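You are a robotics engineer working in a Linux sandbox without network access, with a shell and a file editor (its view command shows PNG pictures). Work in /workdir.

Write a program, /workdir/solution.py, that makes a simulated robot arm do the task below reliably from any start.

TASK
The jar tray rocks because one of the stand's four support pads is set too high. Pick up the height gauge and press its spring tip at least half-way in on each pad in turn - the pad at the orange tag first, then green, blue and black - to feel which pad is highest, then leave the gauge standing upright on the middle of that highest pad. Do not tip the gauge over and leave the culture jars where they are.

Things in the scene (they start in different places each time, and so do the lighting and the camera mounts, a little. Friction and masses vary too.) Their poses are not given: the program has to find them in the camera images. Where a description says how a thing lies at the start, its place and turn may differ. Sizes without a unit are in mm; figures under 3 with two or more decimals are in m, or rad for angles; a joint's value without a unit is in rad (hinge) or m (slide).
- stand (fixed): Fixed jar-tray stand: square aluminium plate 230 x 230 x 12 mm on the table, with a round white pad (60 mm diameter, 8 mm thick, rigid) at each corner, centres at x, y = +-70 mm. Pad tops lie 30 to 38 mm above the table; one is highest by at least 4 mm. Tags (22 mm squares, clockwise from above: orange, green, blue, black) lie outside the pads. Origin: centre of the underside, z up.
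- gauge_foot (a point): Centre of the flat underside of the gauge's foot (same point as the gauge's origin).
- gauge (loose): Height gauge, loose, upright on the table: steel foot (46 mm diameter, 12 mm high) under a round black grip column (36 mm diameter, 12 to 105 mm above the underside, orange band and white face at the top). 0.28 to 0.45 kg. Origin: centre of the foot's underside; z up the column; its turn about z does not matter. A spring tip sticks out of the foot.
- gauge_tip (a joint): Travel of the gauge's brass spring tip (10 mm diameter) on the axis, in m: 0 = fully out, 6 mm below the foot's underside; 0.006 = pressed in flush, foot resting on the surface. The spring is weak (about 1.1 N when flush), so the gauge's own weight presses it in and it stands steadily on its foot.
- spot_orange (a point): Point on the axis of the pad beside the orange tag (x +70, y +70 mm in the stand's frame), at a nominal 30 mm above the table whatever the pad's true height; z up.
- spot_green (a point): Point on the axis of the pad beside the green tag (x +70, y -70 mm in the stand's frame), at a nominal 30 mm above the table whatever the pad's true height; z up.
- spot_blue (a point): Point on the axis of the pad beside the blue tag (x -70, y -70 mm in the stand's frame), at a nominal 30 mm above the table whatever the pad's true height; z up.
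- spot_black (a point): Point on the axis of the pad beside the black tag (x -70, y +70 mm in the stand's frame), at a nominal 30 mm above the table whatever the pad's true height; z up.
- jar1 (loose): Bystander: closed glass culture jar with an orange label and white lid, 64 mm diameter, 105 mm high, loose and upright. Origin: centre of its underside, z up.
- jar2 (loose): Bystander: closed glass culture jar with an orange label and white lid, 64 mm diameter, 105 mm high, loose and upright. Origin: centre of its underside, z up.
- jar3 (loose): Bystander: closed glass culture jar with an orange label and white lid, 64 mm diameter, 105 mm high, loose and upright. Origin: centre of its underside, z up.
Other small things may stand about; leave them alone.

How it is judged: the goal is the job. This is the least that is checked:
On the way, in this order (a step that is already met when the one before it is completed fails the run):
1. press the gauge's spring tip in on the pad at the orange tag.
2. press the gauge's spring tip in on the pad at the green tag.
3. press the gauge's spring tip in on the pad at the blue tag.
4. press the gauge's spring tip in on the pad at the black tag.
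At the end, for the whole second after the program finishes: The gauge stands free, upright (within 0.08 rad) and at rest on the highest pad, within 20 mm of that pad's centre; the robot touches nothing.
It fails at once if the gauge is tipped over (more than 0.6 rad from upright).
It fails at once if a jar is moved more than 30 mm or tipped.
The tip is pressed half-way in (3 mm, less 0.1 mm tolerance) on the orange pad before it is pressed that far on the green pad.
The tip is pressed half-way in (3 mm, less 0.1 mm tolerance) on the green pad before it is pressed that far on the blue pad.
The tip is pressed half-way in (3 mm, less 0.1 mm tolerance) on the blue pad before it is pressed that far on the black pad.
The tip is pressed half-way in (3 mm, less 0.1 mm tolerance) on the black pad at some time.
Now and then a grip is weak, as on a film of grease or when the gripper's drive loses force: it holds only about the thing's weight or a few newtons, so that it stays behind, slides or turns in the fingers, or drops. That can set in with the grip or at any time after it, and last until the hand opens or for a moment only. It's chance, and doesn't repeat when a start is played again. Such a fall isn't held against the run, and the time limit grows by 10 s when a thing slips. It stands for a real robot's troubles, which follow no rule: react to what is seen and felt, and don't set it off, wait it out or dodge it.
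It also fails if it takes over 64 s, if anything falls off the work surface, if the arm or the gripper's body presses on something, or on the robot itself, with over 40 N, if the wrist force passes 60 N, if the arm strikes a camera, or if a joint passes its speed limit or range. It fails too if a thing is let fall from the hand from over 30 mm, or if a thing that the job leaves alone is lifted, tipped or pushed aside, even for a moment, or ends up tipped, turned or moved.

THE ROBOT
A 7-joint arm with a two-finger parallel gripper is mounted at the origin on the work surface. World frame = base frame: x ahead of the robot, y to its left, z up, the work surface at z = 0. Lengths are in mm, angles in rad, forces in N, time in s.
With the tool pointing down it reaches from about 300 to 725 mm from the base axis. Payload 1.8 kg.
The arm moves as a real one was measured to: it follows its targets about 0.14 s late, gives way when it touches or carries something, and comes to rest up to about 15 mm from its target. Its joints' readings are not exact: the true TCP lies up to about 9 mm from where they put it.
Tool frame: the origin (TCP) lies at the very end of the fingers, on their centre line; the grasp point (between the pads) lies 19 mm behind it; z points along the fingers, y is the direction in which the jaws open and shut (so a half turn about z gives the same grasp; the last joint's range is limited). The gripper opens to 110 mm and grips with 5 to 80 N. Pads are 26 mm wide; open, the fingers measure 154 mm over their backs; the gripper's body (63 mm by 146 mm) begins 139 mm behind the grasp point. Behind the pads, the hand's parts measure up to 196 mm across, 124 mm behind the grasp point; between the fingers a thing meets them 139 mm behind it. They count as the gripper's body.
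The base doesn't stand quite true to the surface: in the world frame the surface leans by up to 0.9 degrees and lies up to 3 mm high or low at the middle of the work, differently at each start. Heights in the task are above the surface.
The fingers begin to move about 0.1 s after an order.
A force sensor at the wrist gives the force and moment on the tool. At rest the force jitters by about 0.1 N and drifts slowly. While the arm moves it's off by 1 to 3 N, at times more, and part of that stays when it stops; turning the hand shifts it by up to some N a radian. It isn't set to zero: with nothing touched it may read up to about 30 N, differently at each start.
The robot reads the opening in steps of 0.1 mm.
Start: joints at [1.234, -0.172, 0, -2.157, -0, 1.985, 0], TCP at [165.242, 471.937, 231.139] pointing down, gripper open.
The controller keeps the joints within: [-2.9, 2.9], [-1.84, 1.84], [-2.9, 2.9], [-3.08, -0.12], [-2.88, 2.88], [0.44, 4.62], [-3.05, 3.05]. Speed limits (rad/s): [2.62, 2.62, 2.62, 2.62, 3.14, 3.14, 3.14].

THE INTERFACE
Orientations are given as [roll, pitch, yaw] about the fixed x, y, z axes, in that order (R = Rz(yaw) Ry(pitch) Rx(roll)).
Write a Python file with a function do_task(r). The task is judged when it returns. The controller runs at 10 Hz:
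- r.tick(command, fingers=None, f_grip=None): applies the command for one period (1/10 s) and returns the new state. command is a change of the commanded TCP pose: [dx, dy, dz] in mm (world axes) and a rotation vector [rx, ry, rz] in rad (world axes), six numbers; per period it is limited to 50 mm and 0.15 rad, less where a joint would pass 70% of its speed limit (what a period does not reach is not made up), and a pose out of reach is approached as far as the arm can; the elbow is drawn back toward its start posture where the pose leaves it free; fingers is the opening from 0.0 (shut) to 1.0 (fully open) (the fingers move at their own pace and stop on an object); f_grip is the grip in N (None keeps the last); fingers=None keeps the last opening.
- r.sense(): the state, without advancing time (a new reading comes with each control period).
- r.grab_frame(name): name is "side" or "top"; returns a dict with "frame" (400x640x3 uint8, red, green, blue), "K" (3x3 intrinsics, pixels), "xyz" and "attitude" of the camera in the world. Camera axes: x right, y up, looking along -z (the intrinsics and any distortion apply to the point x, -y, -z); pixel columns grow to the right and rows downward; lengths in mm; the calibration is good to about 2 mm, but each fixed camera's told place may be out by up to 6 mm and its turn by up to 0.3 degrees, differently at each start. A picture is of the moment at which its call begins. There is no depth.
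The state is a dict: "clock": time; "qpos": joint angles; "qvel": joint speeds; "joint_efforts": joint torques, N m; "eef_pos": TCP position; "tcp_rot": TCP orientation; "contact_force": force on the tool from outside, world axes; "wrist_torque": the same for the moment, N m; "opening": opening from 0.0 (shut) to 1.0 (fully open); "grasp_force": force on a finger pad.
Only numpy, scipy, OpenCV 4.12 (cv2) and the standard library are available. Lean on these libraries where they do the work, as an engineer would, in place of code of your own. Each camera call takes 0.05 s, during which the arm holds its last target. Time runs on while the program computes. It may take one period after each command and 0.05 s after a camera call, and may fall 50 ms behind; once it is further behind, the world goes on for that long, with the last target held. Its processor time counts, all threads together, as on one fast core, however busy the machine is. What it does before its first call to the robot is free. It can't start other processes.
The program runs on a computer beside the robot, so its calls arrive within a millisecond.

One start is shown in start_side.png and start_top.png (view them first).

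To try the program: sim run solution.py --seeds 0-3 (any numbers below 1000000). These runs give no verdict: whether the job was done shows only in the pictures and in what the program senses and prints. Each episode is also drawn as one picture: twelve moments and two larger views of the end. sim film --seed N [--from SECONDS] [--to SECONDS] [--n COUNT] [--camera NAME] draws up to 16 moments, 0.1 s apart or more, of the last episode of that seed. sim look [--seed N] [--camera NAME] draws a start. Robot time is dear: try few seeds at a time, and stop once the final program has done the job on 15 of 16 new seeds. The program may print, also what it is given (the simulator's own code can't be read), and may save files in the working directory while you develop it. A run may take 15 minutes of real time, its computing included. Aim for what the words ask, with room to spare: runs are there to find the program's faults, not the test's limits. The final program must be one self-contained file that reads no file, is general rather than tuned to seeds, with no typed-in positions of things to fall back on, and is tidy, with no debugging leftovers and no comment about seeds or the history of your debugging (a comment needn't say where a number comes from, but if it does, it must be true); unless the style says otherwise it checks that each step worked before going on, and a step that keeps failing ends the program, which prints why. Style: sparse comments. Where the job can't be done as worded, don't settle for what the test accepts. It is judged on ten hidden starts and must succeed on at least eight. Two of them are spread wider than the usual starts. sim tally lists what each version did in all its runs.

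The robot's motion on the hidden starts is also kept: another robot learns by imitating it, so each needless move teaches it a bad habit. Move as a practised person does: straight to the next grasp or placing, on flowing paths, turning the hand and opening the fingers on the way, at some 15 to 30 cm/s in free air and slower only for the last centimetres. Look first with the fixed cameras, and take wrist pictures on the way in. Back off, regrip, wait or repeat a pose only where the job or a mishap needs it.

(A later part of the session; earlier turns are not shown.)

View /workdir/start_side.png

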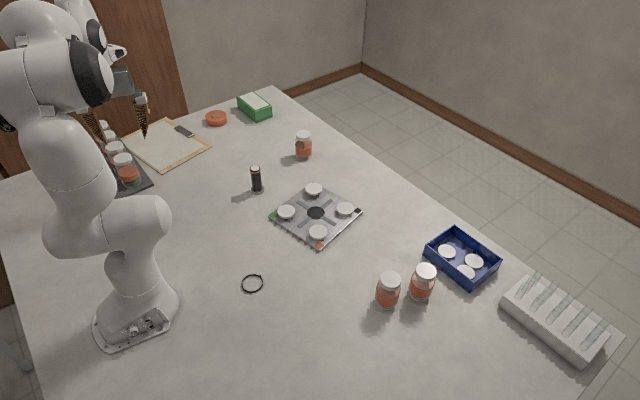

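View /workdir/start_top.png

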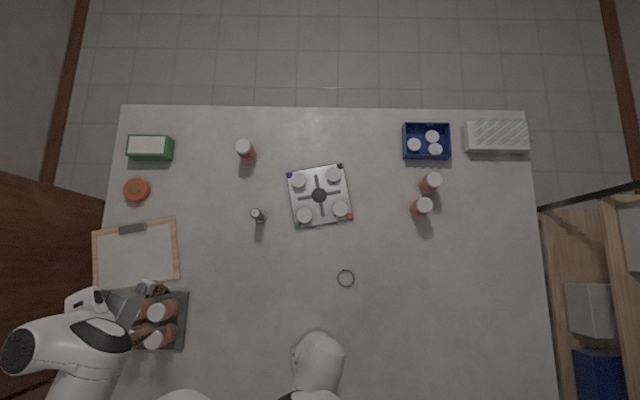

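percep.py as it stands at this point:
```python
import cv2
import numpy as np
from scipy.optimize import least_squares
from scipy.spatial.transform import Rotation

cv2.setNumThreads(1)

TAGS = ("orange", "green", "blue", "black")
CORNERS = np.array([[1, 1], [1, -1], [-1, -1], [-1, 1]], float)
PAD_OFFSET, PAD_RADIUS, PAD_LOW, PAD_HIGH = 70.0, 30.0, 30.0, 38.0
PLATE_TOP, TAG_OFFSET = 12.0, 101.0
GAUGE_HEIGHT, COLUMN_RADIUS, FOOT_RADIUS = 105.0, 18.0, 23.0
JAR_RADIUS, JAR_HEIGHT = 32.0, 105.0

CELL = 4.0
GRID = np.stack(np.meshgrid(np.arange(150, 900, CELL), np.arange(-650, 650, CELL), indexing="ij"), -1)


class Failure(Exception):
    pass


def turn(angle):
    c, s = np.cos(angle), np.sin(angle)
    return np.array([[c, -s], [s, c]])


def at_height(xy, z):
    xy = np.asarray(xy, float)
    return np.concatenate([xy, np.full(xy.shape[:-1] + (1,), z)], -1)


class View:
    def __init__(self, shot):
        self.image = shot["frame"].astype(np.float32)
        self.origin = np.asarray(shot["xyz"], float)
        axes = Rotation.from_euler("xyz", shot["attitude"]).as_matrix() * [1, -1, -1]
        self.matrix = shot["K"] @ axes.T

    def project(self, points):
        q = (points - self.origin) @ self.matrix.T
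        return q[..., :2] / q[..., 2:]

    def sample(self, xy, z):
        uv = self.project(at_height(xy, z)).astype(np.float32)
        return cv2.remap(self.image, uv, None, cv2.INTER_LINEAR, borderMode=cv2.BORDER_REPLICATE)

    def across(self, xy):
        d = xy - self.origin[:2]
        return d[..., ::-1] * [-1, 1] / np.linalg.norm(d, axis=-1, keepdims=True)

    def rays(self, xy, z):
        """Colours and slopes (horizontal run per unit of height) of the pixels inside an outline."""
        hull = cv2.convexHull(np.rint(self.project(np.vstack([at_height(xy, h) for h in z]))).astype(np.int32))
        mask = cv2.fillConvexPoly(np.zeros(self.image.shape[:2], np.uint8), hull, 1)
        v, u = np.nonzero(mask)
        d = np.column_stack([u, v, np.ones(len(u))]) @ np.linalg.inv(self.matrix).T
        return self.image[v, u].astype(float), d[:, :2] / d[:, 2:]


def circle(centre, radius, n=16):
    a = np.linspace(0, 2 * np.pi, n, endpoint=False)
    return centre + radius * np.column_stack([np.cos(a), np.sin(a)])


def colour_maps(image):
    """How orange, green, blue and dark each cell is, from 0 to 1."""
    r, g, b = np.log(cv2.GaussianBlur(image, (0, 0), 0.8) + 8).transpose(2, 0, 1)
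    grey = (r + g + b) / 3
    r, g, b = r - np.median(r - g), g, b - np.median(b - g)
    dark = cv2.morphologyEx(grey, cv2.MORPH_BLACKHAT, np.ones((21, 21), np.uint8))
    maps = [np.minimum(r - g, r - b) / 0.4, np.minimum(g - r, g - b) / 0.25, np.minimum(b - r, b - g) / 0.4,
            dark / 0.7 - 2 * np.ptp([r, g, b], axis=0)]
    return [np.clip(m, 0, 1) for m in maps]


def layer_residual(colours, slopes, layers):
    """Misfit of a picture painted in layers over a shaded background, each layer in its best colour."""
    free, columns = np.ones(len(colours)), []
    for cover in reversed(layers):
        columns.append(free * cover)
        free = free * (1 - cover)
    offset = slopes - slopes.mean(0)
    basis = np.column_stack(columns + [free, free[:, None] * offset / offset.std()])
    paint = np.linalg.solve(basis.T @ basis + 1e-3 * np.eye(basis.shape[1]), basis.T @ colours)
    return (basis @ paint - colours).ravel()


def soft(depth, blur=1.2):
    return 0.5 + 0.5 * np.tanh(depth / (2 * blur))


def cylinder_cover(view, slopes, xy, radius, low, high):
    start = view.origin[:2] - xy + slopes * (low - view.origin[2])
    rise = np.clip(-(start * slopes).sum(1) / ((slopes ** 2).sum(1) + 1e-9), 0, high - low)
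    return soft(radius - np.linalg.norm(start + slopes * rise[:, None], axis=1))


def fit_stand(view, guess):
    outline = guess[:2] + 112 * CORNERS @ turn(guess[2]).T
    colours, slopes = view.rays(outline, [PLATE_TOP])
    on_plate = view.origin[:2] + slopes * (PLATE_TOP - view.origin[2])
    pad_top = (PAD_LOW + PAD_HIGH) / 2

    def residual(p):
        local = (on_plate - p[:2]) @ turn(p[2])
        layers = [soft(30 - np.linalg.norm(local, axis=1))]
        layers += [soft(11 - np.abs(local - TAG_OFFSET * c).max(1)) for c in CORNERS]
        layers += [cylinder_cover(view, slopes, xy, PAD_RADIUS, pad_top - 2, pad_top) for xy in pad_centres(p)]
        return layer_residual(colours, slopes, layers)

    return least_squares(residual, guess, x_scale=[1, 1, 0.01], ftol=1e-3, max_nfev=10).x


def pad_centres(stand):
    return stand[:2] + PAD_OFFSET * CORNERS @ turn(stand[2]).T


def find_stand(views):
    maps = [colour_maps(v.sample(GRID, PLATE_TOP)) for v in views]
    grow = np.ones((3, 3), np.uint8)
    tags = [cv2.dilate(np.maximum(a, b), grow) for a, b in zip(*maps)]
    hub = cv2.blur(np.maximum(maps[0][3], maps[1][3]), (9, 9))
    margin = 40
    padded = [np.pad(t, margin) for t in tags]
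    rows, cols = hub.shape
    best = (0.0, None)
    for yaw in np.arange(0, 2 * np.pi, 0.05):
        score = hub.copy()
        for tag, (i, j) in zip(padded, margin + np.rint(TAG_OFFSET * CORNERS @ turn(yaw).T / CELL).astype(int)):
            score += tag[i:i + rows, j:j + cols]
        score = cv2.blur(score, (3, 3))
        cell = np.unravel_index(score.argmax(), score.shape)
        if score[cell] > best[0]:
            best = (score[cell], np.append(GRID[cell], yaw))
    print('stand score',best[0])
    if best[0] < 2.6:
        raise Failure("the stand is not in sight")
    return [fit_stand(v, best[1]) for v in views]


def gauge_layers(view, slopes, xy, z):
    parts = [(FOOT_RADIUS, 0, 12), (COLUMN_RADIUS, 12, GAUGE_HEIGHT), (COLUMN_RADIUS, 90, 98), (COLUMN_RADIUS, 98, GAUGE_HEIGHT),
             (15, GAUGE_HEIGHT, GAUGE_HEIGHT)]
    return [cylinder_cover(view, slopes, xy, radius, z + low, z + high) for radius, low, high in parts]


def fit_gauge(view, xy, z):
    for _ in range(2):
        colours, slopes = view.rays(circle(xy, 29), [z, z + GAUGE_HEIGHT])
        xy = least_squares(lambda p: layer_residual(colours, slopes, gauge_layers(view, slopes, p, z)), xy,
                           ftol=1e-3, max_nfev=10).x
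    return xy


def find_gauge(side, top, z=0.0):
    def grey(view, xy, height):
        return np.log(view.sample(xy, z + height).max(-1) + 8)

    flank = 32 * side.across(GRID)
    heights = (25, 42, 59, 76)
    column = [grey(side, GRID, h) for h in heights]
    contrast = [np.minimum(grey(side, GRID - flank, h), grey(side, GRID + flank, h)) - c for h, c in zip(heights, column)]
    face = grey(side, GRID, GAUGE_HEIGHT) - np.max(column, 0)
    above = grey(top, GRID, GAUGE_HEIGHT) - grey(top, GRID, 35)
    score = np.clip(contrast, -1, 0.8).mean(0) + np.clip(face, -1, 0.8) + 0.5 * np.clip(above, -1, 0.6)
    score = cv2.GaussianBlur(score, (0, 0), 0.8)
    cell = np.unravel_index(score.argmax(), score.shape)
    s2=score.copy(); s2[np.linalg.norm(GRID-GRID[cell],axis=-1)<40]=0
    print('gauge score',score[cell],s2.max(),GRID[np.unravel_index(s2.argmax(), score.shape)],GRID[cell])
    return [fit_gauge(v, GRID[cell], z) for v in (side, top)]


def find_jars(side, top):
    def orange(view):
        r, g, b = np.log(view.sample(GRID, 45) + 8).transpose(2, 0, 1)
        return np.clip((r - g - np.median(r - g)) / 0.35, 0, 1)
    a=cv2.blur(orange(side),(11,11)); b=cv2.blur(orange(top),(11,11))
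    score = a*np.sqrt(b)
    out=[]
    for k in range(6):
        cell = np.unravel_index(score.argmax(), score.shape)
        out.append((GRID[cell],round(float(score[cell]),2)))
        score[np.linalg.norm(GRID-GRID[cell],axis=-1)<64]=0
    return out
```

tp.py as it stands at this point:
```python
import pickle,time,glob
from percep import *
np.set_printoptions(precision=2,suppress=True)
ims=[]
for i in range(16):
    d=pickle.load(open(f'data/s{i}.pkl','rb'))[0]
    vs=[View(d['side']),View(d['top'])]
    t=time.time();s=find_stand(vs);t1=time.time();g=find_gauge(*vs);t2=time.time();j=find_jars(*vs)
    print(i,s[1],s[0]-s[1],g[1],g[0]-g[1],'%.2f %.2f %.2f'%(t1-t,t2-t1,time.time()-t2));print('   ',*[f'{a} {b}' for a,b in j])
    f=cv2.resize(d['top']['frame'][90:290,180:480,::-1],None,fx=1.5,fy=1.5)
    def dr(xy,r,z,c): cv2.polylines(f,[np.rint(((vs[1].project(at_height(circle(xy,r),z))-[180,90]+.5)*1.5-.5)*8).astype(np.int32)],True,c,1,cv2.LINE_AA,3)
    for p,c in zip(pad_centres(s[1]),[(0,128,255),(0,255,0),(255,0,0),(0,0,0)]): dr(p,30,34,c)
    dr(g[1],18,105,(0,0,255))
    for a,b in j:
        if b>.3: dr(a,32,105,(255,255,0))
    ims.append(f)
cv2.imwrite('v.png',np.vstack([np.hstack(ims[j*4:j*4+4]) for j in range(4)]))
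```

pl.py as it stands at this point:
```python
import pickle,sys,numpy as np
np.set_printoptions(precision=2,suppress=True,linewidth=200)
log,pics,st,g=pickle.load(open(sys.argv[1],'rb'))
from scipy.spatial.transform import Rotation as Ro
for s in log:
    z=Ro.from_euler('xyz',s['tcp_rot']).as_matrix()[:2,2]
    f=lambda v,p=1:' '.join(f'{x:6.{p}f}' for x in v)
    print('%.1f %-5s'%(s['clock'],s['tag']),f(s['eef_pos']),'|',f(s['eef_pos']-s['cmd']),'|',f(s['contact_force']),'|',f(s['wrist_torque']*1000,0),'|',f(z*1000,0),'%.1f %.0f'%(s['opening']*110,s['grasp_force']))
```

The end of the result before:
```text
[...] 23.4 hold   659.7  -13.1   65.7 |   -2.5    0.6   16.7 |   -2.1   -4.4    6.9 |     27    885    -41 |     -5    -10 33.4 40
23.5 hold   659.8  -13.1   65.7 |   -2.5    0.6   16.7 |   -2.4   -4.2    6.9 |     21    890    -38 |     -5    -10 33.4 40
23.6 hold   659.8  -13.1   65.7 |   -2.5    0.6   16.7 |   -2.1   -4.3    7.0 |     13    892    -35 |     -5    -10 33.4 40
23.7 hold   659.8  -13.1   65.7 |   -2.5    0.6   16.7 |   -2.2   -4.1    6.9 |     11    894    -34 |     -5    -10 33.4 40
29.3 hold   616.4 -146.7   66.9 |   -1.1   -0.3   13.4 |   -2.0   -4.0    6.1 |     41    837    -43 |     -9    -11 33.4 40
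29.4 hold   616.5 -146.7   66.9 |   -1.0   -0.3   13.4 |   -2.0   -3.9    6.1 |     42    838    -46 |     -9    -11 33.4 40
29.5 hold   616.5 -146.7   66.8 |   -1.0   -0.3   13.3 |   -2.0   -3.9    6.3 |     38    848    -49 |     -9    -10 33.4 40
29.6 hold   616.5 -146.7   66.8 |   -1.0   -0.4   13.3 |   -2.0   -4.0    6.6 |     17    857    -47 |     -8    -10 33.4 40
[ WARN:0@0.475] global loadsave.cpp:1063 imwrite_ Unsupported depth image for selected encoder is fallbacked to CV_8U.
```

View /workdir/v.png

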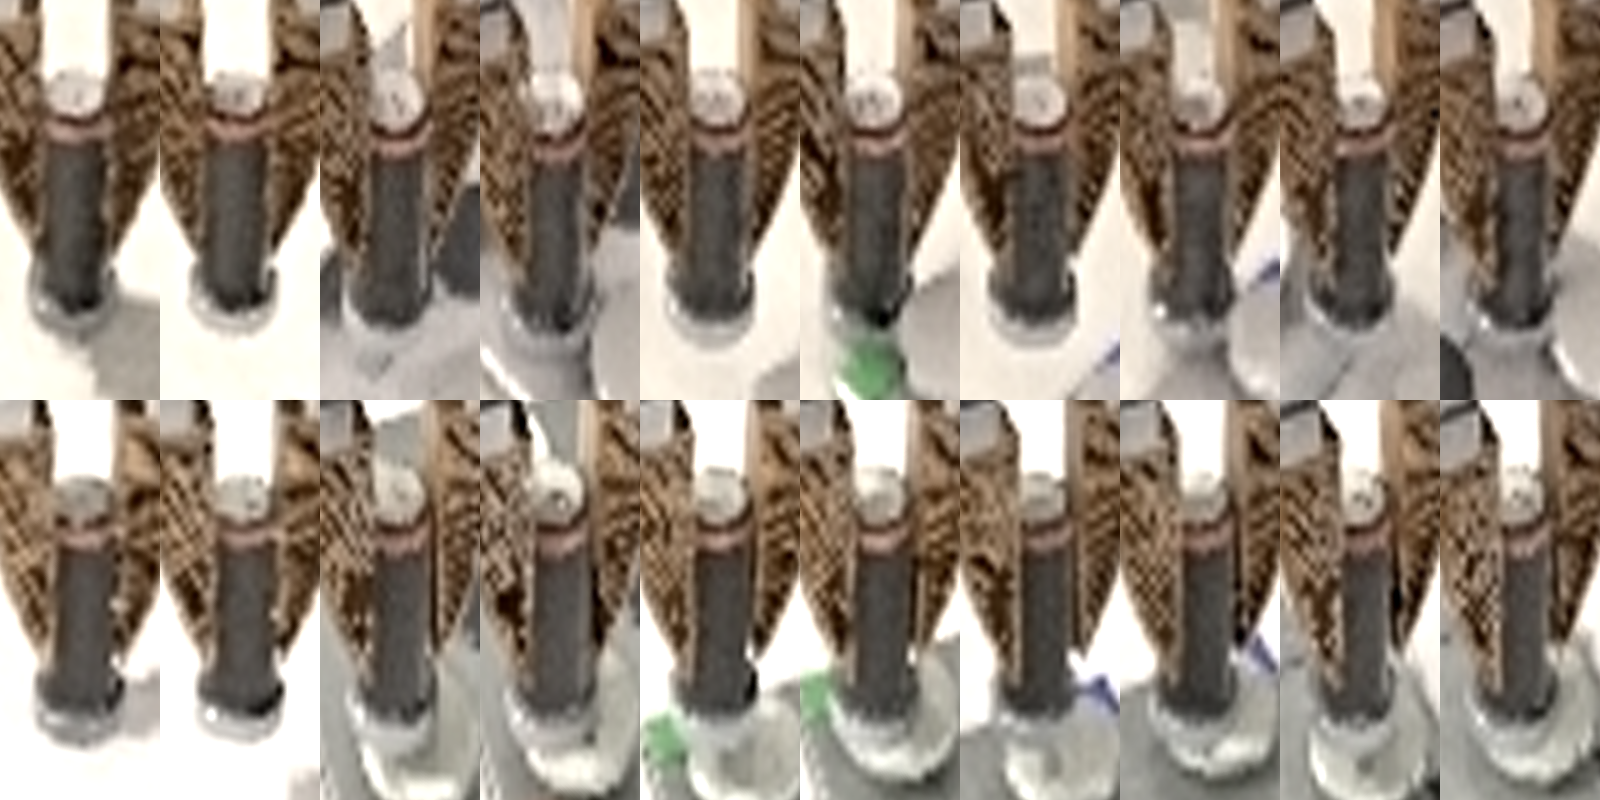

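```bash
cd /workdir; cat > band.py <<'E'
from percep import *
BAND=94.0
def find_band(view, expected, up):
    """Offset of the gauge's orange band from its expected place: across the view and along the column."""
    across = np.append(view.across(expected[:2]), 0.0)
    toward = np.cross(up, across)
    shifts, heights = np.arange(-24, 24.1, 1.0), np.arange(-100, 50.1, 0.5)
    axis = expected + heights[:, None, None] * up + shifts[:, None] * across

    def strip(angles):
        pts = [axis + COLUMN_RADIUS * (np.sin(a) * across + np.cos(a) * toward) for a in angles]
        return np.log(np.mean([cv2.remap(view.image, view.project(p).astype(np.float32), None, cv2.INTER_CUBIC) for p in pts], 0).clip(0) + 8)

    front = strip(np.linspace(-0.75, 0.75, 7))
    red, blue = front[..., 0], front[..., 2]
    def rows(im, low, high):
        n = round(2 * (high - low)) + 1
        return np.roll(cv2.blur(im, (1, n), borderType=cv2.BORDER_REPLICATE), -round(low + high), 0)
    warm = red - blue
    band = rows(red, -2, 2) - 0.5 * (rows(red, -12, -6) + rows(red, 6, 8)) + rows(warm, -3, 3)
    face = rows(blue, 14, 24)
    column = rows(red + 2 * warm, -45, -8)
    score = 1.5*band + 0.5 * face - column
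    score[(heights < -55) | (heights > 25)] = -99
    i, j = np.unravel_index(score.argmax(), score.shape)
    return shifts[j], heights[i], band[i,j], face[i,j]-rows(red, -45, -8)[i,j], rows(warm,-45,-8)[i,j], front[:,j]
if __name__=='__main__':
    import pickle,sys,time
    np.set_printoptions(precision=2,suppress=True,linewidth=200)
    for fn in sys.argv[1:]:
        log,pics,st,g=pickle.load(open(fn,'rb'))
        v=View(pics[0][2]);o=find_band(v,np.append(g[0],BAND),np.array([0,0,1.]));print('free',o[:5]); print(o[5][170:260:2,0],o[5][170:260:2,0]-o[5][170:260:2,2])
        for p in pics[1:]:
            v=View(p[2]); s=p[1]
            up=-Rotation.from_euler('xyz',s['tcp_rot']).as_matrix()[:,2]
            t=time.time();o=find_band(v,s['eef_pos']+up*(BAND-36.5),up)
            print(p[0],np.array(o[:5]),round(time.time()-t,3))
E
python3 band.py data/e296883.pkl data/e292938.pkl
```

```text
free (np.float64(0.0), np.float64(3.0), np.float32(0.78894997), np.float32(1.1712573), np.float32(0.20227943))
[3.98 3.99 4.   4.01 4.02 4.03 4.03 4.04 4.04 4.05 4.07 4.1  4.14 4.22 4.33 4.44 4.54 4.63 4.68 4.7  4.68 4.61 4.51 4.4  4.28 4.23 4.3  4.48 4.69 4.89 5.05 5.16 5.21 5.23 5.24 5.24 5.25 5.25 5.26
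 5.26 5.25 5.25 5.24 5.24 5.25] [0.2  0.21 0.22 0.23 0.25 0.26 0.28 0.3  0.32 0.35 0.37 0.39 0.39 0.38 0.36 0.33 0.31 0.29 0.28 0.29 0.3  0.32 0.37 0.42 0.48 0.5  0.44 0.33 0.25 0.19 0.16 0.13 0.12 0.11 0.11 0.1  0.1  0.1  0.09
 0.09 0.09 0.09 0.09 0.09 0.09]
closed [ 2.   -2.    0.83  0.82  0.23] 0.007
lift [ 2.   -1.5   0.95  0.58  0.24] 0.007
over [ 2.   -5.    0.96  0.62  0.21] 0.007
on [ 3.   -6.    0.82  0.55  0.21] 0.006
over [ 2.   -4.    0.87  0.63  0.21] 0.006
on [ 3.   -4.5   0.86  0.68  0.22] 0.006
over [ 0.   -5.5   0.87  0.73  0.22] 0.006
on [ 0.   -5.5   0.91  0.46  0.22] 0.006
over [ 0.   -6.    0.84  0.49  0.22] 0.006
on [ 0.   -6.5   0.8   0.55  0.2 ] 0.006
free (np.float64(-1.0), np.float64(6.0), np.float32(0.7984562), np.float32(0.61255836), np.float32(0.12718779))
[4.11 4.11 4.11 4.12 4.13 4.13 4.14 4.14 4.14 4.13 4.11 4.09 4.09 4.12 4.19 4.28 4.39 4.51 4.62 4.71 4.77 4.79 4.78 4.72 4.61 4.48 4.34 4.24 4.23 4.29 4.41 4.54 4.66 4.74 4.8  4.84 4.84 4.84 4.82
 4.82 4.83 4.85 4.87 4.9  4.93] [0.11 0.12 0.12 0.13 0.14 0.15 0.16 0.17 0.19 0.21 0.23 0.26 0.29 0.31 0.31 0.3  0.28 0.26 0.24 0.23 0.22 0.22 0.23 0.24 0.27 0.31 0.36 0.39 0.38 0.34 0.28 0.23 0.19 0.16 0.15 0.13 0.13 0.12 0.12
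 0.11 0.11 0.1  0.1  0.09 0.09]
closed [-2.   -4.    0.81  0.42  0.23] 0.007
lift [-2.   -4.5   0.75  0.62  0.23] 0.006
over [ 1.   -1.5   0.79  0.53  0.2 ] 0.006
on [ 2.   -0.5   0.78  0.38  0.18] 0.006
over [ 0.   -2.    0.89  0.69  0.25] 0.008
on [ 0.   -2.    0.85  0.58  0.22] 0.007
over [-1.   -3.5   0.72  0.43  0.23] 0.007
on [-5.   -3.    0.66  0.45  0.23] 0.007
over [-5.   -4.    0.62  0.46  0.21] 0.007
on [ 2.  -3.   0.7  0.3  0.2] 0.007
```

```bash
cd /workdir; cat > solution.py <<'E'
"""Feel the stand's four pads with the height gauge and leave it on the highest one. Units: mm, rad, N, s."""
import cv2
import numpy as np
from scipy.optimize import least_squares
from scipy.spatial.transform import Rotation

cv2.setNumThreads(1)

TAGS = ("orange", "green", "blue", "black")
CORNERS = np.array([[1, 1], [1, -1], [-1, -1], [-1, 1]], float)
PLATE_HALF, PLATE_TOP, TAG_OFFSET, HUB_RADIUS = 115.0, 12.0, 101.0, 30.0
PAD_OFFSET, PAD_RADIUS, PAD_LOW, PAD_HIGH = 70.0, 30.0, 30.0, 38.0
PAD_TOP = (PAD_LOW + PAD_HIGH) / 2
GAUGE_HEIGHT, COLUMN_RADIUS, BAND_HEIGHT, TIP_LENGTH = 105.0, 18.0, 97.0, 6.0
JAR_RADIUS = 32.0
# Stacked cylinders (radius, bottom, top) in the order they are painted.
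GAUGE_SHAPE = [(23, 0, 12), (18, 12, 105), (18, 93, 100), (18, 101, 105), (15, 105, 105)]
JAR_SHAPE = [(30, 5, 72), (29, 90, 105)]

CELL = 4.0
GRID = np.stack(np.meshgrid(np.arange(150, 850, CELL), np.arange(-650, 650, CELL), indexing="ij"), -1)

PERIOD = 0.1
MAX_OPENING, OPENING, GRIP_FORCE = 110.0, 76.0, 45.0
GRIP_HEIGHT = 32.0  # fingertips above the gauge's underside
TRAVEL_SPEED, TOUCH_SPEED = 290.0, 28.0
SAG = 10.0  # the loaded arm stays about this far below a rising target
CLOSE_CALL, SLIP_LIMIT = 2.5, 4.0
ATTEMPTS = 4
UP = np.array([0.0, 0.0, 1.0])


class Failure(Exception):
    """The job cannot go on."""


class Mishap(Exception):
    """The gauge has to be gripped anew."""


def turn(angle):
    c, s = np.cos(angle), np.sin(angle)
    return np.array([[c, -s], [s, c]])


def at_height(xy, z):
    xy = np.asarray(xy, float)
    return np.concatenate([xy, np.full(xy.shape[:-1] + (1,), z)], -1)


def pad_centres(stand):
    return stand[:2] + PAD_OFFSET * CORNERS @ turn(stand[2]).T


def peak(score):
    return np.unravel_index(score.argmax(), score.shape)


class View:
    """One picture with its camera's geometry."""

    def __init__(self, shot):
        self.image = shot["frame"].astype(np.float32)
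        self.origin = np.asarray(shot["xyz"], float)
        axes = Rotation.from_euler("xyz", shot["attitude"]).as_matrix() * [1, -1, -1]
        self.matrix = shot["K"] @ axes.T

    def project(self, points):
        q = (points - self.origin) @ self.matrix.T
        return q[..., :2] / q[..., 2:]

    def sample(self, points, method=cv2.INTER_LINEAR):
        """Logarithm of the colours seen at a grid of world points."""
        uv = self.project(points).astype(np.float32)
        return np.log(cv2.remap(self.image, uv, None, method, borderMode=cv2.BORDER_REPLICATE).clip(0) + 8)

    def along(self, xy):
        d = xy - self.origin[:2]
        return d / np.linalg.norm(d, axis=-1, keepdims=True)

    def across(self, xy):
        return self.along(xy)[..., ::-1] * [-1, 1]

    def rays(self, outline):
        """Colours and slopes (run per unit of height) of the pixels that the outline's points enclose."""
        hull = cv2.convexHull(np.rint(self.project(outline)).astype(np.int32))
        v, u = np.nonzero(cv2.fillConvexPoly(np.zeros(self.image.shape[:2], np.uint8), hull, 1))
        d = np.column_stack([u, v, np.ones(len(u))]) @ np.linalg.inv(self.matrix).T
        return self.image[v, u].astype(float), d[:, :2] / d[:, 2:]


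def soft(depth):
    return 0.5 + 0.5 * np.tanh(depth / 2.4)


def cylinder_cover(view, slopes, xy, radius, low, high):
    start = view.origin[:2] - xy + slopes * (low - view.origin[2])
    rise = np.clip(-(start * slopes).sum(1) / ((slopes ** 2).sum(1) + 1e-9), 0, high - low)
    return soft(radius - np.linalg.norm(start + slopes * rise[:, None], axis=1))


def misfit(colours, slopes, layers):
    """Error of painting the layers, each in its best colour, over a shaded background."""
    free, columns = np.ones(len(colours)), []
    for cover in reversed(layers):
        columns.append(free * cover)
        free = free * (1 - cover)
    offset = slopes - slopes.mean(0)
    basis = np.column_stack(columns + [free, free[:, None] * offset / offset.std()])
    paint = np.linalg.solve(basis.T @ basis + 1e-3 * np.eye(basis.shape[1]), basis.T @ colours)
    return (basis @ paint - colours).ravel()


def fit_upright(view, shape, xy, base=0.0):
    def residual(p):
        return misfit(colours, slopes, [cylinder_cover(view, slopes, p, r, base + a, base + b) for r, a, b in shape])

    rim = (shape[0][0] + 6) * np.array([turn(a)[0] for a in np.arange(16) * np.pi / 8])
    for _ in range(2):
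        colours, slopes = view.rays(np.vstack([at_height(xy + rim, base + z) for z in (0, shape[-1][2])]))
        xy = least_squares(residual, xy, bounds=(xy - 15, xy + 15), ftol=1e-3, max_nfev=10).x
    return xy


def fit_stand(view, guess):
    def residual(p):
        local = (on_plate - p[:2]) @ turn(p[2])
        layers = [soft(HUB_RADIUS - np.linalg.norm(local, axis=1))]
        layers += [soft(11 - np.abs(local - TAG_OFFSET * c).max(1)) for c in CORNERS]
        layers += [cylinder_cover(view, slopes, xy, PAD_RADIUS, PAD_TOP - 2, PAD_TOP) for xy in pad_centres(p)]
        return misfit(colours, slopes, layers)

    colours, slopes = view.rays(at_height(guess[:2] + (PLATE_HALF - 3) * CORNERS @ turn(guess[2]).T, PLATE_TOP))
    on_plate = view.origin[:2] + slopes * (PLATE_TOP - view.origin[2])
    return least_squares(residual, guess, x_scale=[1, 1, 0.01], ftol=1e-3, max_nfev=10).x


def fuse(side, from_side, from_top):
    """The side camera is trusted less along its line of sight than across it."""
    along, across = side.along(from_top), side.across(from_top)
    gap = from_side - from_top
    return from_top + 0.2 * (gap @ along) * along + 0.45 * (gap @ across) * across


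def tag_maps(view):
    """How orange, green, blue and black each grid cell is, from 0 to 1."""
    r, g, b = cv2.GaussianBlur(view.sample(at_height(GRID, PLATE_TOP)), (0, 0), 0.8).transpose(2, 0, 1)
    r, b = r - np.median(r - g), b - np.median(b - g)
    dark = cv2.morphologyEx((r + g + b) / 3, cv2.MORPH_BLACKHAT, np.ones((21, 21), np.uint8))
    return np.clip([(r - np.maximum(g, b)) / 0.4, (g - np.maximum(r, b)) / 0.25, (b - np.maximum(r, g)) / 0.4,
                    dark / 0.7 - 2 * np.ptp([r, g, b], axis=0)], 0, 1)


def find_stand(side, top):
    """The stand's (x, y, yaw) according to each camera."""
    maps = np.maximum(tag_maps(side), tag_maps(top))
    hub = cv2.blur(maps[3], (9, 9))
    margin, (rows, cols) = 40, hub.shape
    tags = [np.pad(cv2.dilate(m, np.ones((3, 3), np.uint8)), margin) for m in maps]
    best, pose = 0.0, None
    for yaw in np.arange(0, 2 * np.pi, 0.05):
        shifts = margin + np.rint(TAG_OFFSET * CORNERS @ turn(yaw).T / CELL).astype(int)
        score = cv2.blur(hub + sum(t[i:i + rows, j:j + cols] for t, (i, j) in zip(tags, shifts)), (3, 3))
        if score.max() > best:
            best, pose = score.max(), np.append(GRID[peak(score)], yaw)
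    if best < 2.6:
        raise Failure("the stand is not in sight")
    return fit_stand(side, pose), fit_stand(top, pose)


def find_gauge(side, top, ground, region):
    """The upright gauge's (x, y) according to each camera, and its height; ground gives the height under a point."""
    def light(view, xy, height):
        return view.sample(np.dstack([xy, base + height])).max(-1)

    base, flank = ground(GRID), 32 * side.across(GRID)
    heights = (25, 42, 59, 76)
    column = np.array([light(side, GRID, h) for h in heights])
    beside = np.array([np.minimum(light(side, GRID - flank, h), light(side, GRID + flank, h)) for h in heights])
    face = light(side, GRID, GAUGE_HEIGHT) - column.max(0)
    from_above = light(top, GRID, GAUGE_HEIGHT) - light(top, GRID, 35)
    score = np.clip(beside - column, -1, 0.8).mean(0) + np.clip(face, -1, 0.8) + 0.5 * np.clip(from_above, -1, 0.6)
    score = cv2.GaussianBlur(score, (0, 0), 0.8) * region
    cell = peak(score)
    if score[cell] < 0.9:
        raise Failure("the gauge is not seen standing upright within reach")
    return fit_upright(side, GAUGE_SHAPE, GRID[cell], base[cell]), fit_upright(top, GAUGE_SHAPE, GRID[cell], base[cell])


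def find_jars(side, top, region):
    """The jars' (x, y) according to the side camera."""
    def orange(view, xy, width):
        colour = view.sample(at_height(xy, 40))
        warmth = colour[..., 0] - colour[..., 1]
        return cv2.blur(np.clip((warmth - np.median(warmth)) / 0.35, 0, 1), (width, width))

    score = orange(side, GRID, 11) * np.sqrt(orange(top, GRID - 0.8 * JAR_RADIUS * top.along(GRID + 0.1), 7).clip(0))
    score *= region
    jars = []
    while score.max() > 0.3 and len(jars) < 5:
        xy = GRID[peak(score)]
        score[np.linalg.norm(GRID - xy, axis=-1) < 2 * JAR_RADIUS] = 0
        jars.append(fit_upright(side, JAR_SHAPE, xy))
    return np.reshape(jars, (-1, 2))


def find_band(view, expected, axis):
    """Offset of the gauge's orange band from where it is expected, (across the view, up the axis), or None."""
    def rows(image, low, high):
        return np.roll(cv2.blur(image, (1, 2 * (high - low) + 1)), -(low + high), 0)

    across = np.append(view.across(expected[:2]), 0.0)
    toward = np.cross(axis, across)
    shifts, heights = np.arange(-24, 24.1, 1.0), np.arange(-120, 60.1, 0.5)
    centre = expected + heights[:, None, None] * axis + shifts[:, None] * across
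    front = np.mean([view.sample(centre + COLUMN_RADIUS * (np.sin(a) * across + np.cos(a) * toward), cv2.INTER_CUBIC)
                     for a in np.linspace(-0.9, 0.9, 7)], 0)
    light, warmth = cv2.cvtColor(front, cv2.COLOR_RGB2GRAY), front[..., 0] - front[..., 2]
    band = rows(light, -2, 2) - (rows(light, -12, -6) + rows(light, 5, 7)) / 2 + rows(warmth, -3, 6)
    face = rows(light, 12, 20) - rows(light, -45, -8)
    score = 1.5 * band + np.minimum(face, 0.8) - rows(light + warmth, -45, -8)
    score[(heights < -75) | (heights > 35)] = -np.inf
    cell = peak(score)
    if band[cell] < 0.25 or face[cell] < 0.2:
        return None
    return np.array([shifts[cell[1]], heights[cell[0]]])


def ease(t, start, duration):
    return 0.5 - 0.5 * np.cos(np.pi * np.clip((t - start) / duration, 0, 1))


def travel_time(distance, yaw=0.0):
    return max(np.pi / 2 * distance / TRAVEL_SPEED, np.sqrt(distance / 180), 1.6 * abs(yaw), 0.3)


def pointing_down(yaw):
    return Rotation.from_euler("xyz", [np.pi, 0, yaw])


class Arm:
    """Follows (x, y, z, yaw) goals with the tool pointing down, trimming out sag and stiction."""

    def __init__(self, robot):
        self.robot = robot
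        self.state = robot.sense()
        self.sent_position, self.sent_rotation = self.position, self.rotation
        self.goals = [np.append(self.position, self.state["tcp_rot"][2])] * 3
        self.trim = np.zeros(6)

    @property
    def position(self):
        return np.array(self.state["eef_pos"], float)

    @property
    def rotation(self):
        return Rotation.from_euler("xyz", self.state["tcp_rot"])

    @property
    def force(self):
        return np.array(self.state["contact_force"], float)

    @property
    def goal(self):
        return self.goals[-1].copy()

    def step(self, goal, opening=None, learn=True):
        shift = goal[:3] + self.trim[:3] - self.sent_position
        shift *= min(1.0, 45 / (np.linalg.norm(shift) + 1e-9))
        twist = (Rotation.from_rotvec(self.trim[3:]) * pointing_down(goal[3]) * self.sent_rotation.inv()).as_rotvec()
        twist *= min(1.0, 0.13 / (np.linalg.norm(twist) + 1e-9))
        fingers = None if opening is None else opening / MAX_OPENING
        self.state = self.robot.tick(np.append(shift, twist), fingers=fingers, f_grip=GRIP_FORCE)
        self.sent_position = self.sent_position + shift
        self.sent_rotation = Rotation.from_rotvec(twist) * self.sent_rotation
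        self.goals = self.goals[1:] + [np.array(goal, float)]
        if learn:
            due = 0.35 * self.goals[0] + 0.65 * self.goals[1]  # the arm runs 0.135 s late
            error = np.append(due[:3] - self.position, (pointing_down(due[3]) * self.rotation.inv()).as_rotvec())
            limit = np.array([25, 25, 20, 0.04, 0.04, 0.04])
            self.trim = np.clip(self.trim + 0.22 * error, -limit, limit)

    def glide(self, legs, opening=None):
        """Runs overlapping eased legs, each (start time, duration, change of goal)."""
        origin = self.goal
        for t in np.arange(PERIOD, max(a + b for a, b, _ in legs) + PERIOD, PERIOD):
            self.step(origin + sum(ease(t, a, b) * np.asarray(change) for a, b, change in legs), opening)

    def restart_height(self, trim):
        """Takes the present height as the goal, which ends any pressing."""
        self.goals = [np.array([*self.goal[:2], self.position[2], self.goal[3]])] * 3
        self.trim[2] = trim


class Job:
    def __init__(self, robot):
        self.robot, self.arm = robot, Arm(robot)
        self.side, top = self.look("side"), self.look("top")
        by_side, by_top = find_stand(self.side, top)
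        self.stand = np.append(fuse(self.side, by_side[:2], by_top[:2]), (by_side[2] + by_top[2]) / 2)
        self.pads, self.pads_by_side = pad_centres(self.stand), pad_centres(by_side)
        self.side_bias = by_side[:2] - self.stand[:2]
        self.locate_gauge(self.side, top, self.ground(GRID) == 0)
        nearby = np.minimum(np.linalg.norm(GRID - self.gauge, axis=-1), np.linalg.norm(GRID - self.stand[:2], axis=-1))
        self.jars = find_jars(self.side, top, nearby < 280) - self.side_bias
        self.yaw = self.hand_yaw(self.pads, 64.0)
        self.grips = 0
        self.holding = False
        self.resting_on = None
        self.readings = {}

    def look(self, camera):
        return View(self.robot.grab_frame(camera))

    def ground(self, xy):
        local = np.abs((xy - self.stand[:2]) @ turn(self.stand[2]))
        on_pad = np.linalg.norm(local - PAD_OFFSET, axis=-1) < PAD_RADIUS
        return np.where(on_pad, PAD_TOP, np.where(local.max(-1) < PLATE_HALF, PLATE_TOP, 0.0))

    def locate_gauge(self, side, top, region):
        radius = np.linalg.norm(GRID, axis=-1)
        by_side, by_top = find_gauge(side, top, self.ground, region & (radius > 270) & (radius < 780))
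        self.gauge = fuse(side, by_side, by_top)

    def hand_yaw(self, places, opening):
        """The yaw that best shows the gauge between the fingers to the side camera and keeps them off the jars."""
        def cost(yaw):
            local = np.abs((self.jars[:, None] - places) @ turn(yaw))
            gap = np.linalg.norm((local - [15, opening / 2 + 32]).clip(0), axis=-1) - JAR_RADIUS
            return abs(yaw - facing) + max(0.0, 16 - gap.min(initial=np.inf))

        x, y = self.side.along(places.mean(0))
        facing = np.arctan2(y, x)
        return min(facing + np.linspace(-1.6, 1.6, 65), key=cost)

    def detour(self, start, end):
        """The least sideways bulge that keeps the carried gauge clear of the jars."""
        def cost(bulge):
            path = start + u * (end - start) + np.sin(np.pi * u) * bulge
            gaps = np.linalg.norm(path[:, None] - self.jars, axis=-1)
            needed = np.minimum(JAR_RADIUS + 70, gaps[[0, -1]].min(0))
            return np.linalg.norm(bulge) + 50 * (needed - gaps.min(0)).sum()

        u = np.linspace(0, 1, 40)[:, None]
        normal = turn(np.pi / 2) @ (end - start) / (np.linalg.norm(end - start) + 1e-9)
        return min((b * normal for b in np.arange(-150, 151, 10)), key=cost)

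    def reach(self):
        """Swoops over the gauge and down around it."""
        arm, base = self.arm, float(self.ground(self.gauge))
        change = np.array([*self.gauge, base + GRIP_HEIGHT, self.hand_yaw(self.gauge[None], OPENING)]) - arm.goal
        over = travel_time(np.linalg.norm(change[:2]), change[3])
        down = 1.5 * travel_time(abs(change[2]))
        clear = np.clip(1 - (GAUGE_HEIGHT + 25 - GRIP_HEIGHT) / abs(change[2]), 0, 1)
        start = max(0.0, over - down * np.arccos(1 - 2 * clear) / np.pi)
        arm.glide([(0, over, change * [1, 1, 0, 1]), (start, down, change * [0, 0, 1, 0])], OPENING)

    def grip(self, base):
        """Closes on the gauge, which stands at the height base."""
        arm = self.arm
        for _ in range(6):
            if np.linalg.norm(arm.position - arm.goal[:3]) < 3.5:
                break
            arm.step(arm.goal)
        self.empty_force = arm.force
        for _ in range(8):
            before = arm.state["opening"]
            arm.step(arm.goal, 0.0, learn=False)
            if arm.state["grasp_force"] > 1 and abs(arm.state["opening"] - before) * MAX_OPENING < 0.5:
                break
        self.grips += 1
        if not 30 < arm.state["opening"] * MAX_OPENING < 39:
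            raise Mishap("the fingers did not close on the column")
        self.holding = True
        self.seat = None
        self.aim = np.zeros(2)
        self.hang = arm.position[2] - base
        self.ceiling = self.hang + PAD_HIGH + 8

    def band_in_hand(self):
        axis = -self.arm.rotation.as_matrix()[:, 2]
        expected = self.arm.position + (BAND_HEIGHT - self.hang) * axis
        return expected, find_band(self.look("side"), expected, axis)

    def carry(self, pad):
        """Lifts the gauge and takes it over the pad; returns the wrist force with the gauge hanging."""
        arm = self.arm
        self.resting_on = None
        arm.restart_height(SAG)
        origin, target = arm.goal, self.pads[pad] + self.aim
        bulge = self.detour(origin[:2], target)
        rise = max(self.ceiling + TIP_LENGTH + 6 - origin[2], TIP_LENGTH + 8)
        up = 0.3 + rise / 130
        over = travel_time(np.linalg.norm(target - origin[:2]) + np.linalg.norm(bulge), self.yaw - origin[3])
        start = 0.5 * up
        forces = []
        for t in np.arange(PERIOD, start + over, PERIOD):
            u = ease(t, start, over)
            xy = origin[:2] + u * (target - origin[:2]) + np.sin(np.pi * u) * bulge
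            arm.step(np.array([*xy, origin[2] + rise * ease(t, 0, up), origin[3] + u * (self.yaw - origin[3])]))
            if t > start + 0.2:
                forces.append(arm.force[2])
        return np.median(forces[-8:])

    def press(self, pad, hanging, ceiling):
        """Lowers the gauge until its foot, not just its weak spring tip, meets the pad."""
        arm = self.arm
        goal = np.array([*(self.pads[pad] + self.aim), arm.goal[2], self.yaw])
        speed, loaded = 0.0, 0
        while loaded < 3:
            before = arm.position[2]
            speed = min(speed + 35, TOUCH_SPEED + 4 * max(0.0, goal[2] - ceiling - 3))
            goal[2] -= PERIOD * (speed if loaded == 0 else 12)
            arm.step(goal, learn=loaded == 0 and before > ceiling)
            load = arm.force[2] - hanging
            loaded = loaded + 1 if load > 2.6 else 0
            if load > 4 and loaded > 1 and before - arm.position[2] < 0.4:
                break
            if goal[2] < self.ceiling - 55:
                raise Mishap("nothing was felt under the gauge")

    def feel(self, pad):
        known = self.readings.get(pad, (None, None))
        hanging = self.carry(pad)
        self.press(pad, hanging, known[1] + 3 if known[0] == self.grips else self.ceiling)
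        height = self.arm.position[2]
        expected, band = self.band_in_hand()
        print(TAGS[pad], round(height,2), band, self.arm.position[:2]-self.pads[pad], expected[:2]-self.pads_by_side[pad])
        self.ceiling = min(self.ceiling, height + PAD_HIGH - PAD_LOW + 3)
        self.readings[pad] = (self.grips, height)
        self.resting_on = pad

    def let_go(self):
        arm = self.arm
        arm.restart_height(0.0)
        for _ in range(2):
            arm.step(arm.goal, 64.0, learn=False)
        arm.glide([(0, 0.9, [0, 0, GAUGE_HEIGHT + 30 - GRIP_HEIGHT, 0])])
        arm.step(arm.goal)
        self.holding = False

    def run(self):
        self.reach()
        self.grip(0.0)
        for pad in range(4):
            self.feel(pad)
        best = max(self.readings, key=self.readings.get)
        if best != self.resting_on:
            self.feel(best)
        self.let_go()
        print(find_band(self.look("side"), at_height(self.pads_by_side[best], PAD_TOP + BAND_HEIGHT), UP))


def do_task(r):
    try:
        Job(r).run()
    except Failure as reason:
        print("Stopped:", reason)
E
cat > wrap.py <<'E'

import pickle as _pk, sys as _sys
_task=do_task
np.set_printoptions(precision=1,suppress=True)
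class _R:
    def __init__(s,r): s.r=r; s.log=[]; s.pics=[]; s.cmd=np.array(r.sense()['eef_pos'],float)
    def sense(s): return s.r.sense()
    def grab_frame(s,n):
        f=s.r.grab_frame(n); s.pics.append((n,dict(s.r.sense()),f)); return f
    def tick(s,c,fingers=None,f_grip=None):
        st=s.r.tick(c,fingers=fingers,f_grip=f_grip); s.cmd=s.cmd+c[:3]
        fr=_sys._getframe(2)
        if fr.f_code.co_name=='glide': fr=fr.f_back
        s.log.append(dict(st,cmd=s.cmd,tag=fr.f_code.co_name[:5],goal=np.array(_sys._getframe(1).f_locals['goal']))); return st
def do_task(r):
    w=_R(r)
    try: _task(w)
    finally:
        k=int(w.pics[1][2]['xyz'][0]*1000); print('log',k)
        _pk.dump((w.log,w.pics,0,0),open('data/r%d.pkl'%k,'wb'))
E
sed -i "s/f(s\['eef_pos'\]-s\['cmd'\]),'|',/f(s['eef_pos']-s['goal'][:3]),'|',f(s['cmd']-s['goal'][:3]),'|',/" pl.py
cat > tp.py <<'E'
import pickle,time
from solution import *
np.set_printoptions(precision=1,suppress=True)
class R:
    def __init__(s,i): s.d,_,s.s=pickle.load(open(f'data/s{i}.pkl','rb'))
    def sense(s): return s.s
    def grab_frame(s,n): return s.d[n]
ims=[]
def circle(c,r): return c+r*np.array([turn(a)[0] for a in np.arange(16)*np.pi/8])
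for i in range(16):
    r=R(i);t=time.time();j=Job(r);t=time.time()-t
    print(i,'%.2f'%t,j.gauge,j.jars.ravel(),'%.2f %.2f'%(j.yaw,j.hand_yaw(j.gauge[None],OPENING)),j.detour(j.gauge,j.pads[0]))
    top=View(r.d['top'])
    f=cv2.resize(r.d['top']['frame'][90:290,180:480,::-1],None,fx=1.5,fy=1.5)
    def dr(xy,r,z,c): cv2.polylines(f,[np.rint(((top.project(at_height(circle(xy,r),z))-[180,90]+.5)*1.5-.5)*8).astype(np.int32)],True,c,1,cv2.LINE_AA,3)
    for p,c in zip(j.pads,[(0,128,255),(0,255,0),(255,0,0),(0,0,0)]): dr(p,30,34,c)
    dr(j.gauge,18,105,(0,0,255))
    for a in j.jars: dr(a,32,105,(255,255,0))
    ims.append(f)
cv2.imwrite('v.png',np.vstack([np.hstack(ims[j*4:j*4+4]) for j in range(4)]))
E
OMP_NUM_THREADS=1 python3 tp.py; cat solution.py wrap.py > dev.py; sim run dev.py --seeds 0-3
```

View /workdir/v.png

```text
0 0.31 [466.2 302.9] [ 743.9  231.3  626.8 -346.8  467.3 -361.2] 0.78 1.14 [-69. -12.]
1 0.28 [566.  290.5] [708.  308.7] 0.86 1.06 [ 0. -0.]
2 0.24 [499.  353.9] [722.1 323.9] 0.86 1.12 [-30.   -1.2]
3 0.29 [623.7 304. ] [ 704.4  258.5  492.4 -351.9] 0.81 0.29 [-29.5   5.5]
4 0.22 [412.6 349. ] [] 0.92 1.21 [0. 0.]
5 0.25 [589.2 234.5] [ 693.5  282.2  595.4 -334.3] 0.87 1.00 [0. 0.]
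6 0.28 [531.4 239.2] [ 719.1  284.1  476.1 -379.9] 0.87 1.07 [0. 0.]
7 0.23 [450.5 284.9] [700.8 274.8] 0.92 1.13 [-65.8 -45.5]
8 0.25 [501.8 299.2] [693.9 244. ] 0.94 1.12 [-9.8  2.1]
9 0.24 [468.4 346.7] [678.7 254.8] 0.98 1.16 [-19.7   3.3]
10 0.24 [557.7 403. ] [712.9 308.9] 0.89 1.11 [-99.9   3.6]
11 0.23 [441.  221.4] [739.  248.2] 0.94 1.12 [-9.8 -2.1]
12 0.23 [510.8 243.5] [697.3 279.4] 0.86 1.04 [-9.5 -3. ]
13 0.26 [602.9 285.1] [ 761.4  342.3  649.  -337.9] 0.80 1.02 [0. 0.]
14 0.23 [629.4 200.1] [720.2 285.4] 0.88 0.96 [ 0. -0.]
15 0.25 [514.9 316.4] [755.7 245.8] 0.82 1.10 [-59.7  -5.8]
seed 0: ran (19.7 s, 0.3 s of it while the program computed)
  peaks (forces smoothed over 0.04 s; joint_speed as a share of its limit): {'wrist_N': 8.61, 'joint_speed': 0.46}
  printed:
    orange 59.2 [ 5.  -4.5] [3.2 1.7] [10.2  2.4]
    green 65.58 [ 4. -2.] [-4.5 -0.6] [1.1 1. ]
    blue 60.01 [ 4.  -4.5] [8.6 0. ] [15.4  2.2]
    black 60.09 [ 4. -6.] [2.3 3.2] [9.7 5.7]
    green 65.58 [ 5.  -2.5] [-6.3 -0.2] [-0.9  1.3]
    [4. 0.]
    log 296883
seed 1: ran (19.18 s, 0.28 s of it while the program computed)
  peaks (forces smoothed over 0.04 s; joint_speed as a share of its limit): {'wrist_N': 6.82, 'joint_speed': 0.37}
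  printed:
    orange 70.11 [ 3. -2.] [-1.9  0.1] [-3.1  8.1]
    green 62.6 [-1. -4.] [ 3.5 -0.7] [1.7 7.5]
    blue 61.66 [-1. -5.] [7.2 0. ] [6.5 9.3]
    black 62.49 [ 2. -4.] [-2.9  5.5] [-3.8 13.9]
    orange 69.69 [ 2.  -0.5] [-5.7  1.5] [-7.5  9.3]
    [10.  6.]
    log 292938
seed 2: ran (19.36 s, 0.26 s of it while the program computed)
  peaks (forces smoothed over 0.04 s; joint_speed as a share of its limit): {'wrist_N': 10.2, 'joint_speed': 0.46}
  printed:
    orange 57.01 [ 1.  10.5] [ 2.7 -0. ] [-0.1 -4.1]
    green 62.76 [ 0. 10.] [-4.1  1.9] [-7.4 -1.5]
    blue 59.48 [-1.   8.5] [5.2 0.6] [ 4.5 -3.6]
    black 58.69 [-1.  9.] [3.4 1.1] [ 1.6 -3.2]
    green 62.65 [ 0.  10.5] [-5.3  2.9] [-8.7 -0.9]
    [1. 5.]
    log 286309
seed 3: ran (18.9 s, 0.3 s of it while the program computed)
  peaks (forces smoothed over 0.04 s; joint_speed as a share of its limit): {'wrist_N': 9.83, 'joint_speed': 0.43}
  printed:
    orange 60.79 [ 1.  -3.5] [0.9 0.2] [3. 2.]
    green 67.73 [ 0. -3.] [3.8 1.5] [6.8 3.6]
    blue 57.71 [ 2.  -0.5] [-5.4  4.9] [-3.8  6.7]
    black 56.82 [ 2.  -0.5] [-3.7 -0.5] [-2.3  1.6]
    green 67.76 [ 1. -3.] [11.1 -1.7] [13.7  0.2]
    [-7.   7.5]
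    log 285848
seed 0 drawn, picture: /workdir/pics/film_26_0.png
seed 1 drawn, picture: /workdir/pics/film_26_1.png
seed 2 drawn, picture: /workdir/pics/film_26_2.png
seed 3 drawn, picture: /workdir/pics/film_26_3.png
4 run
```

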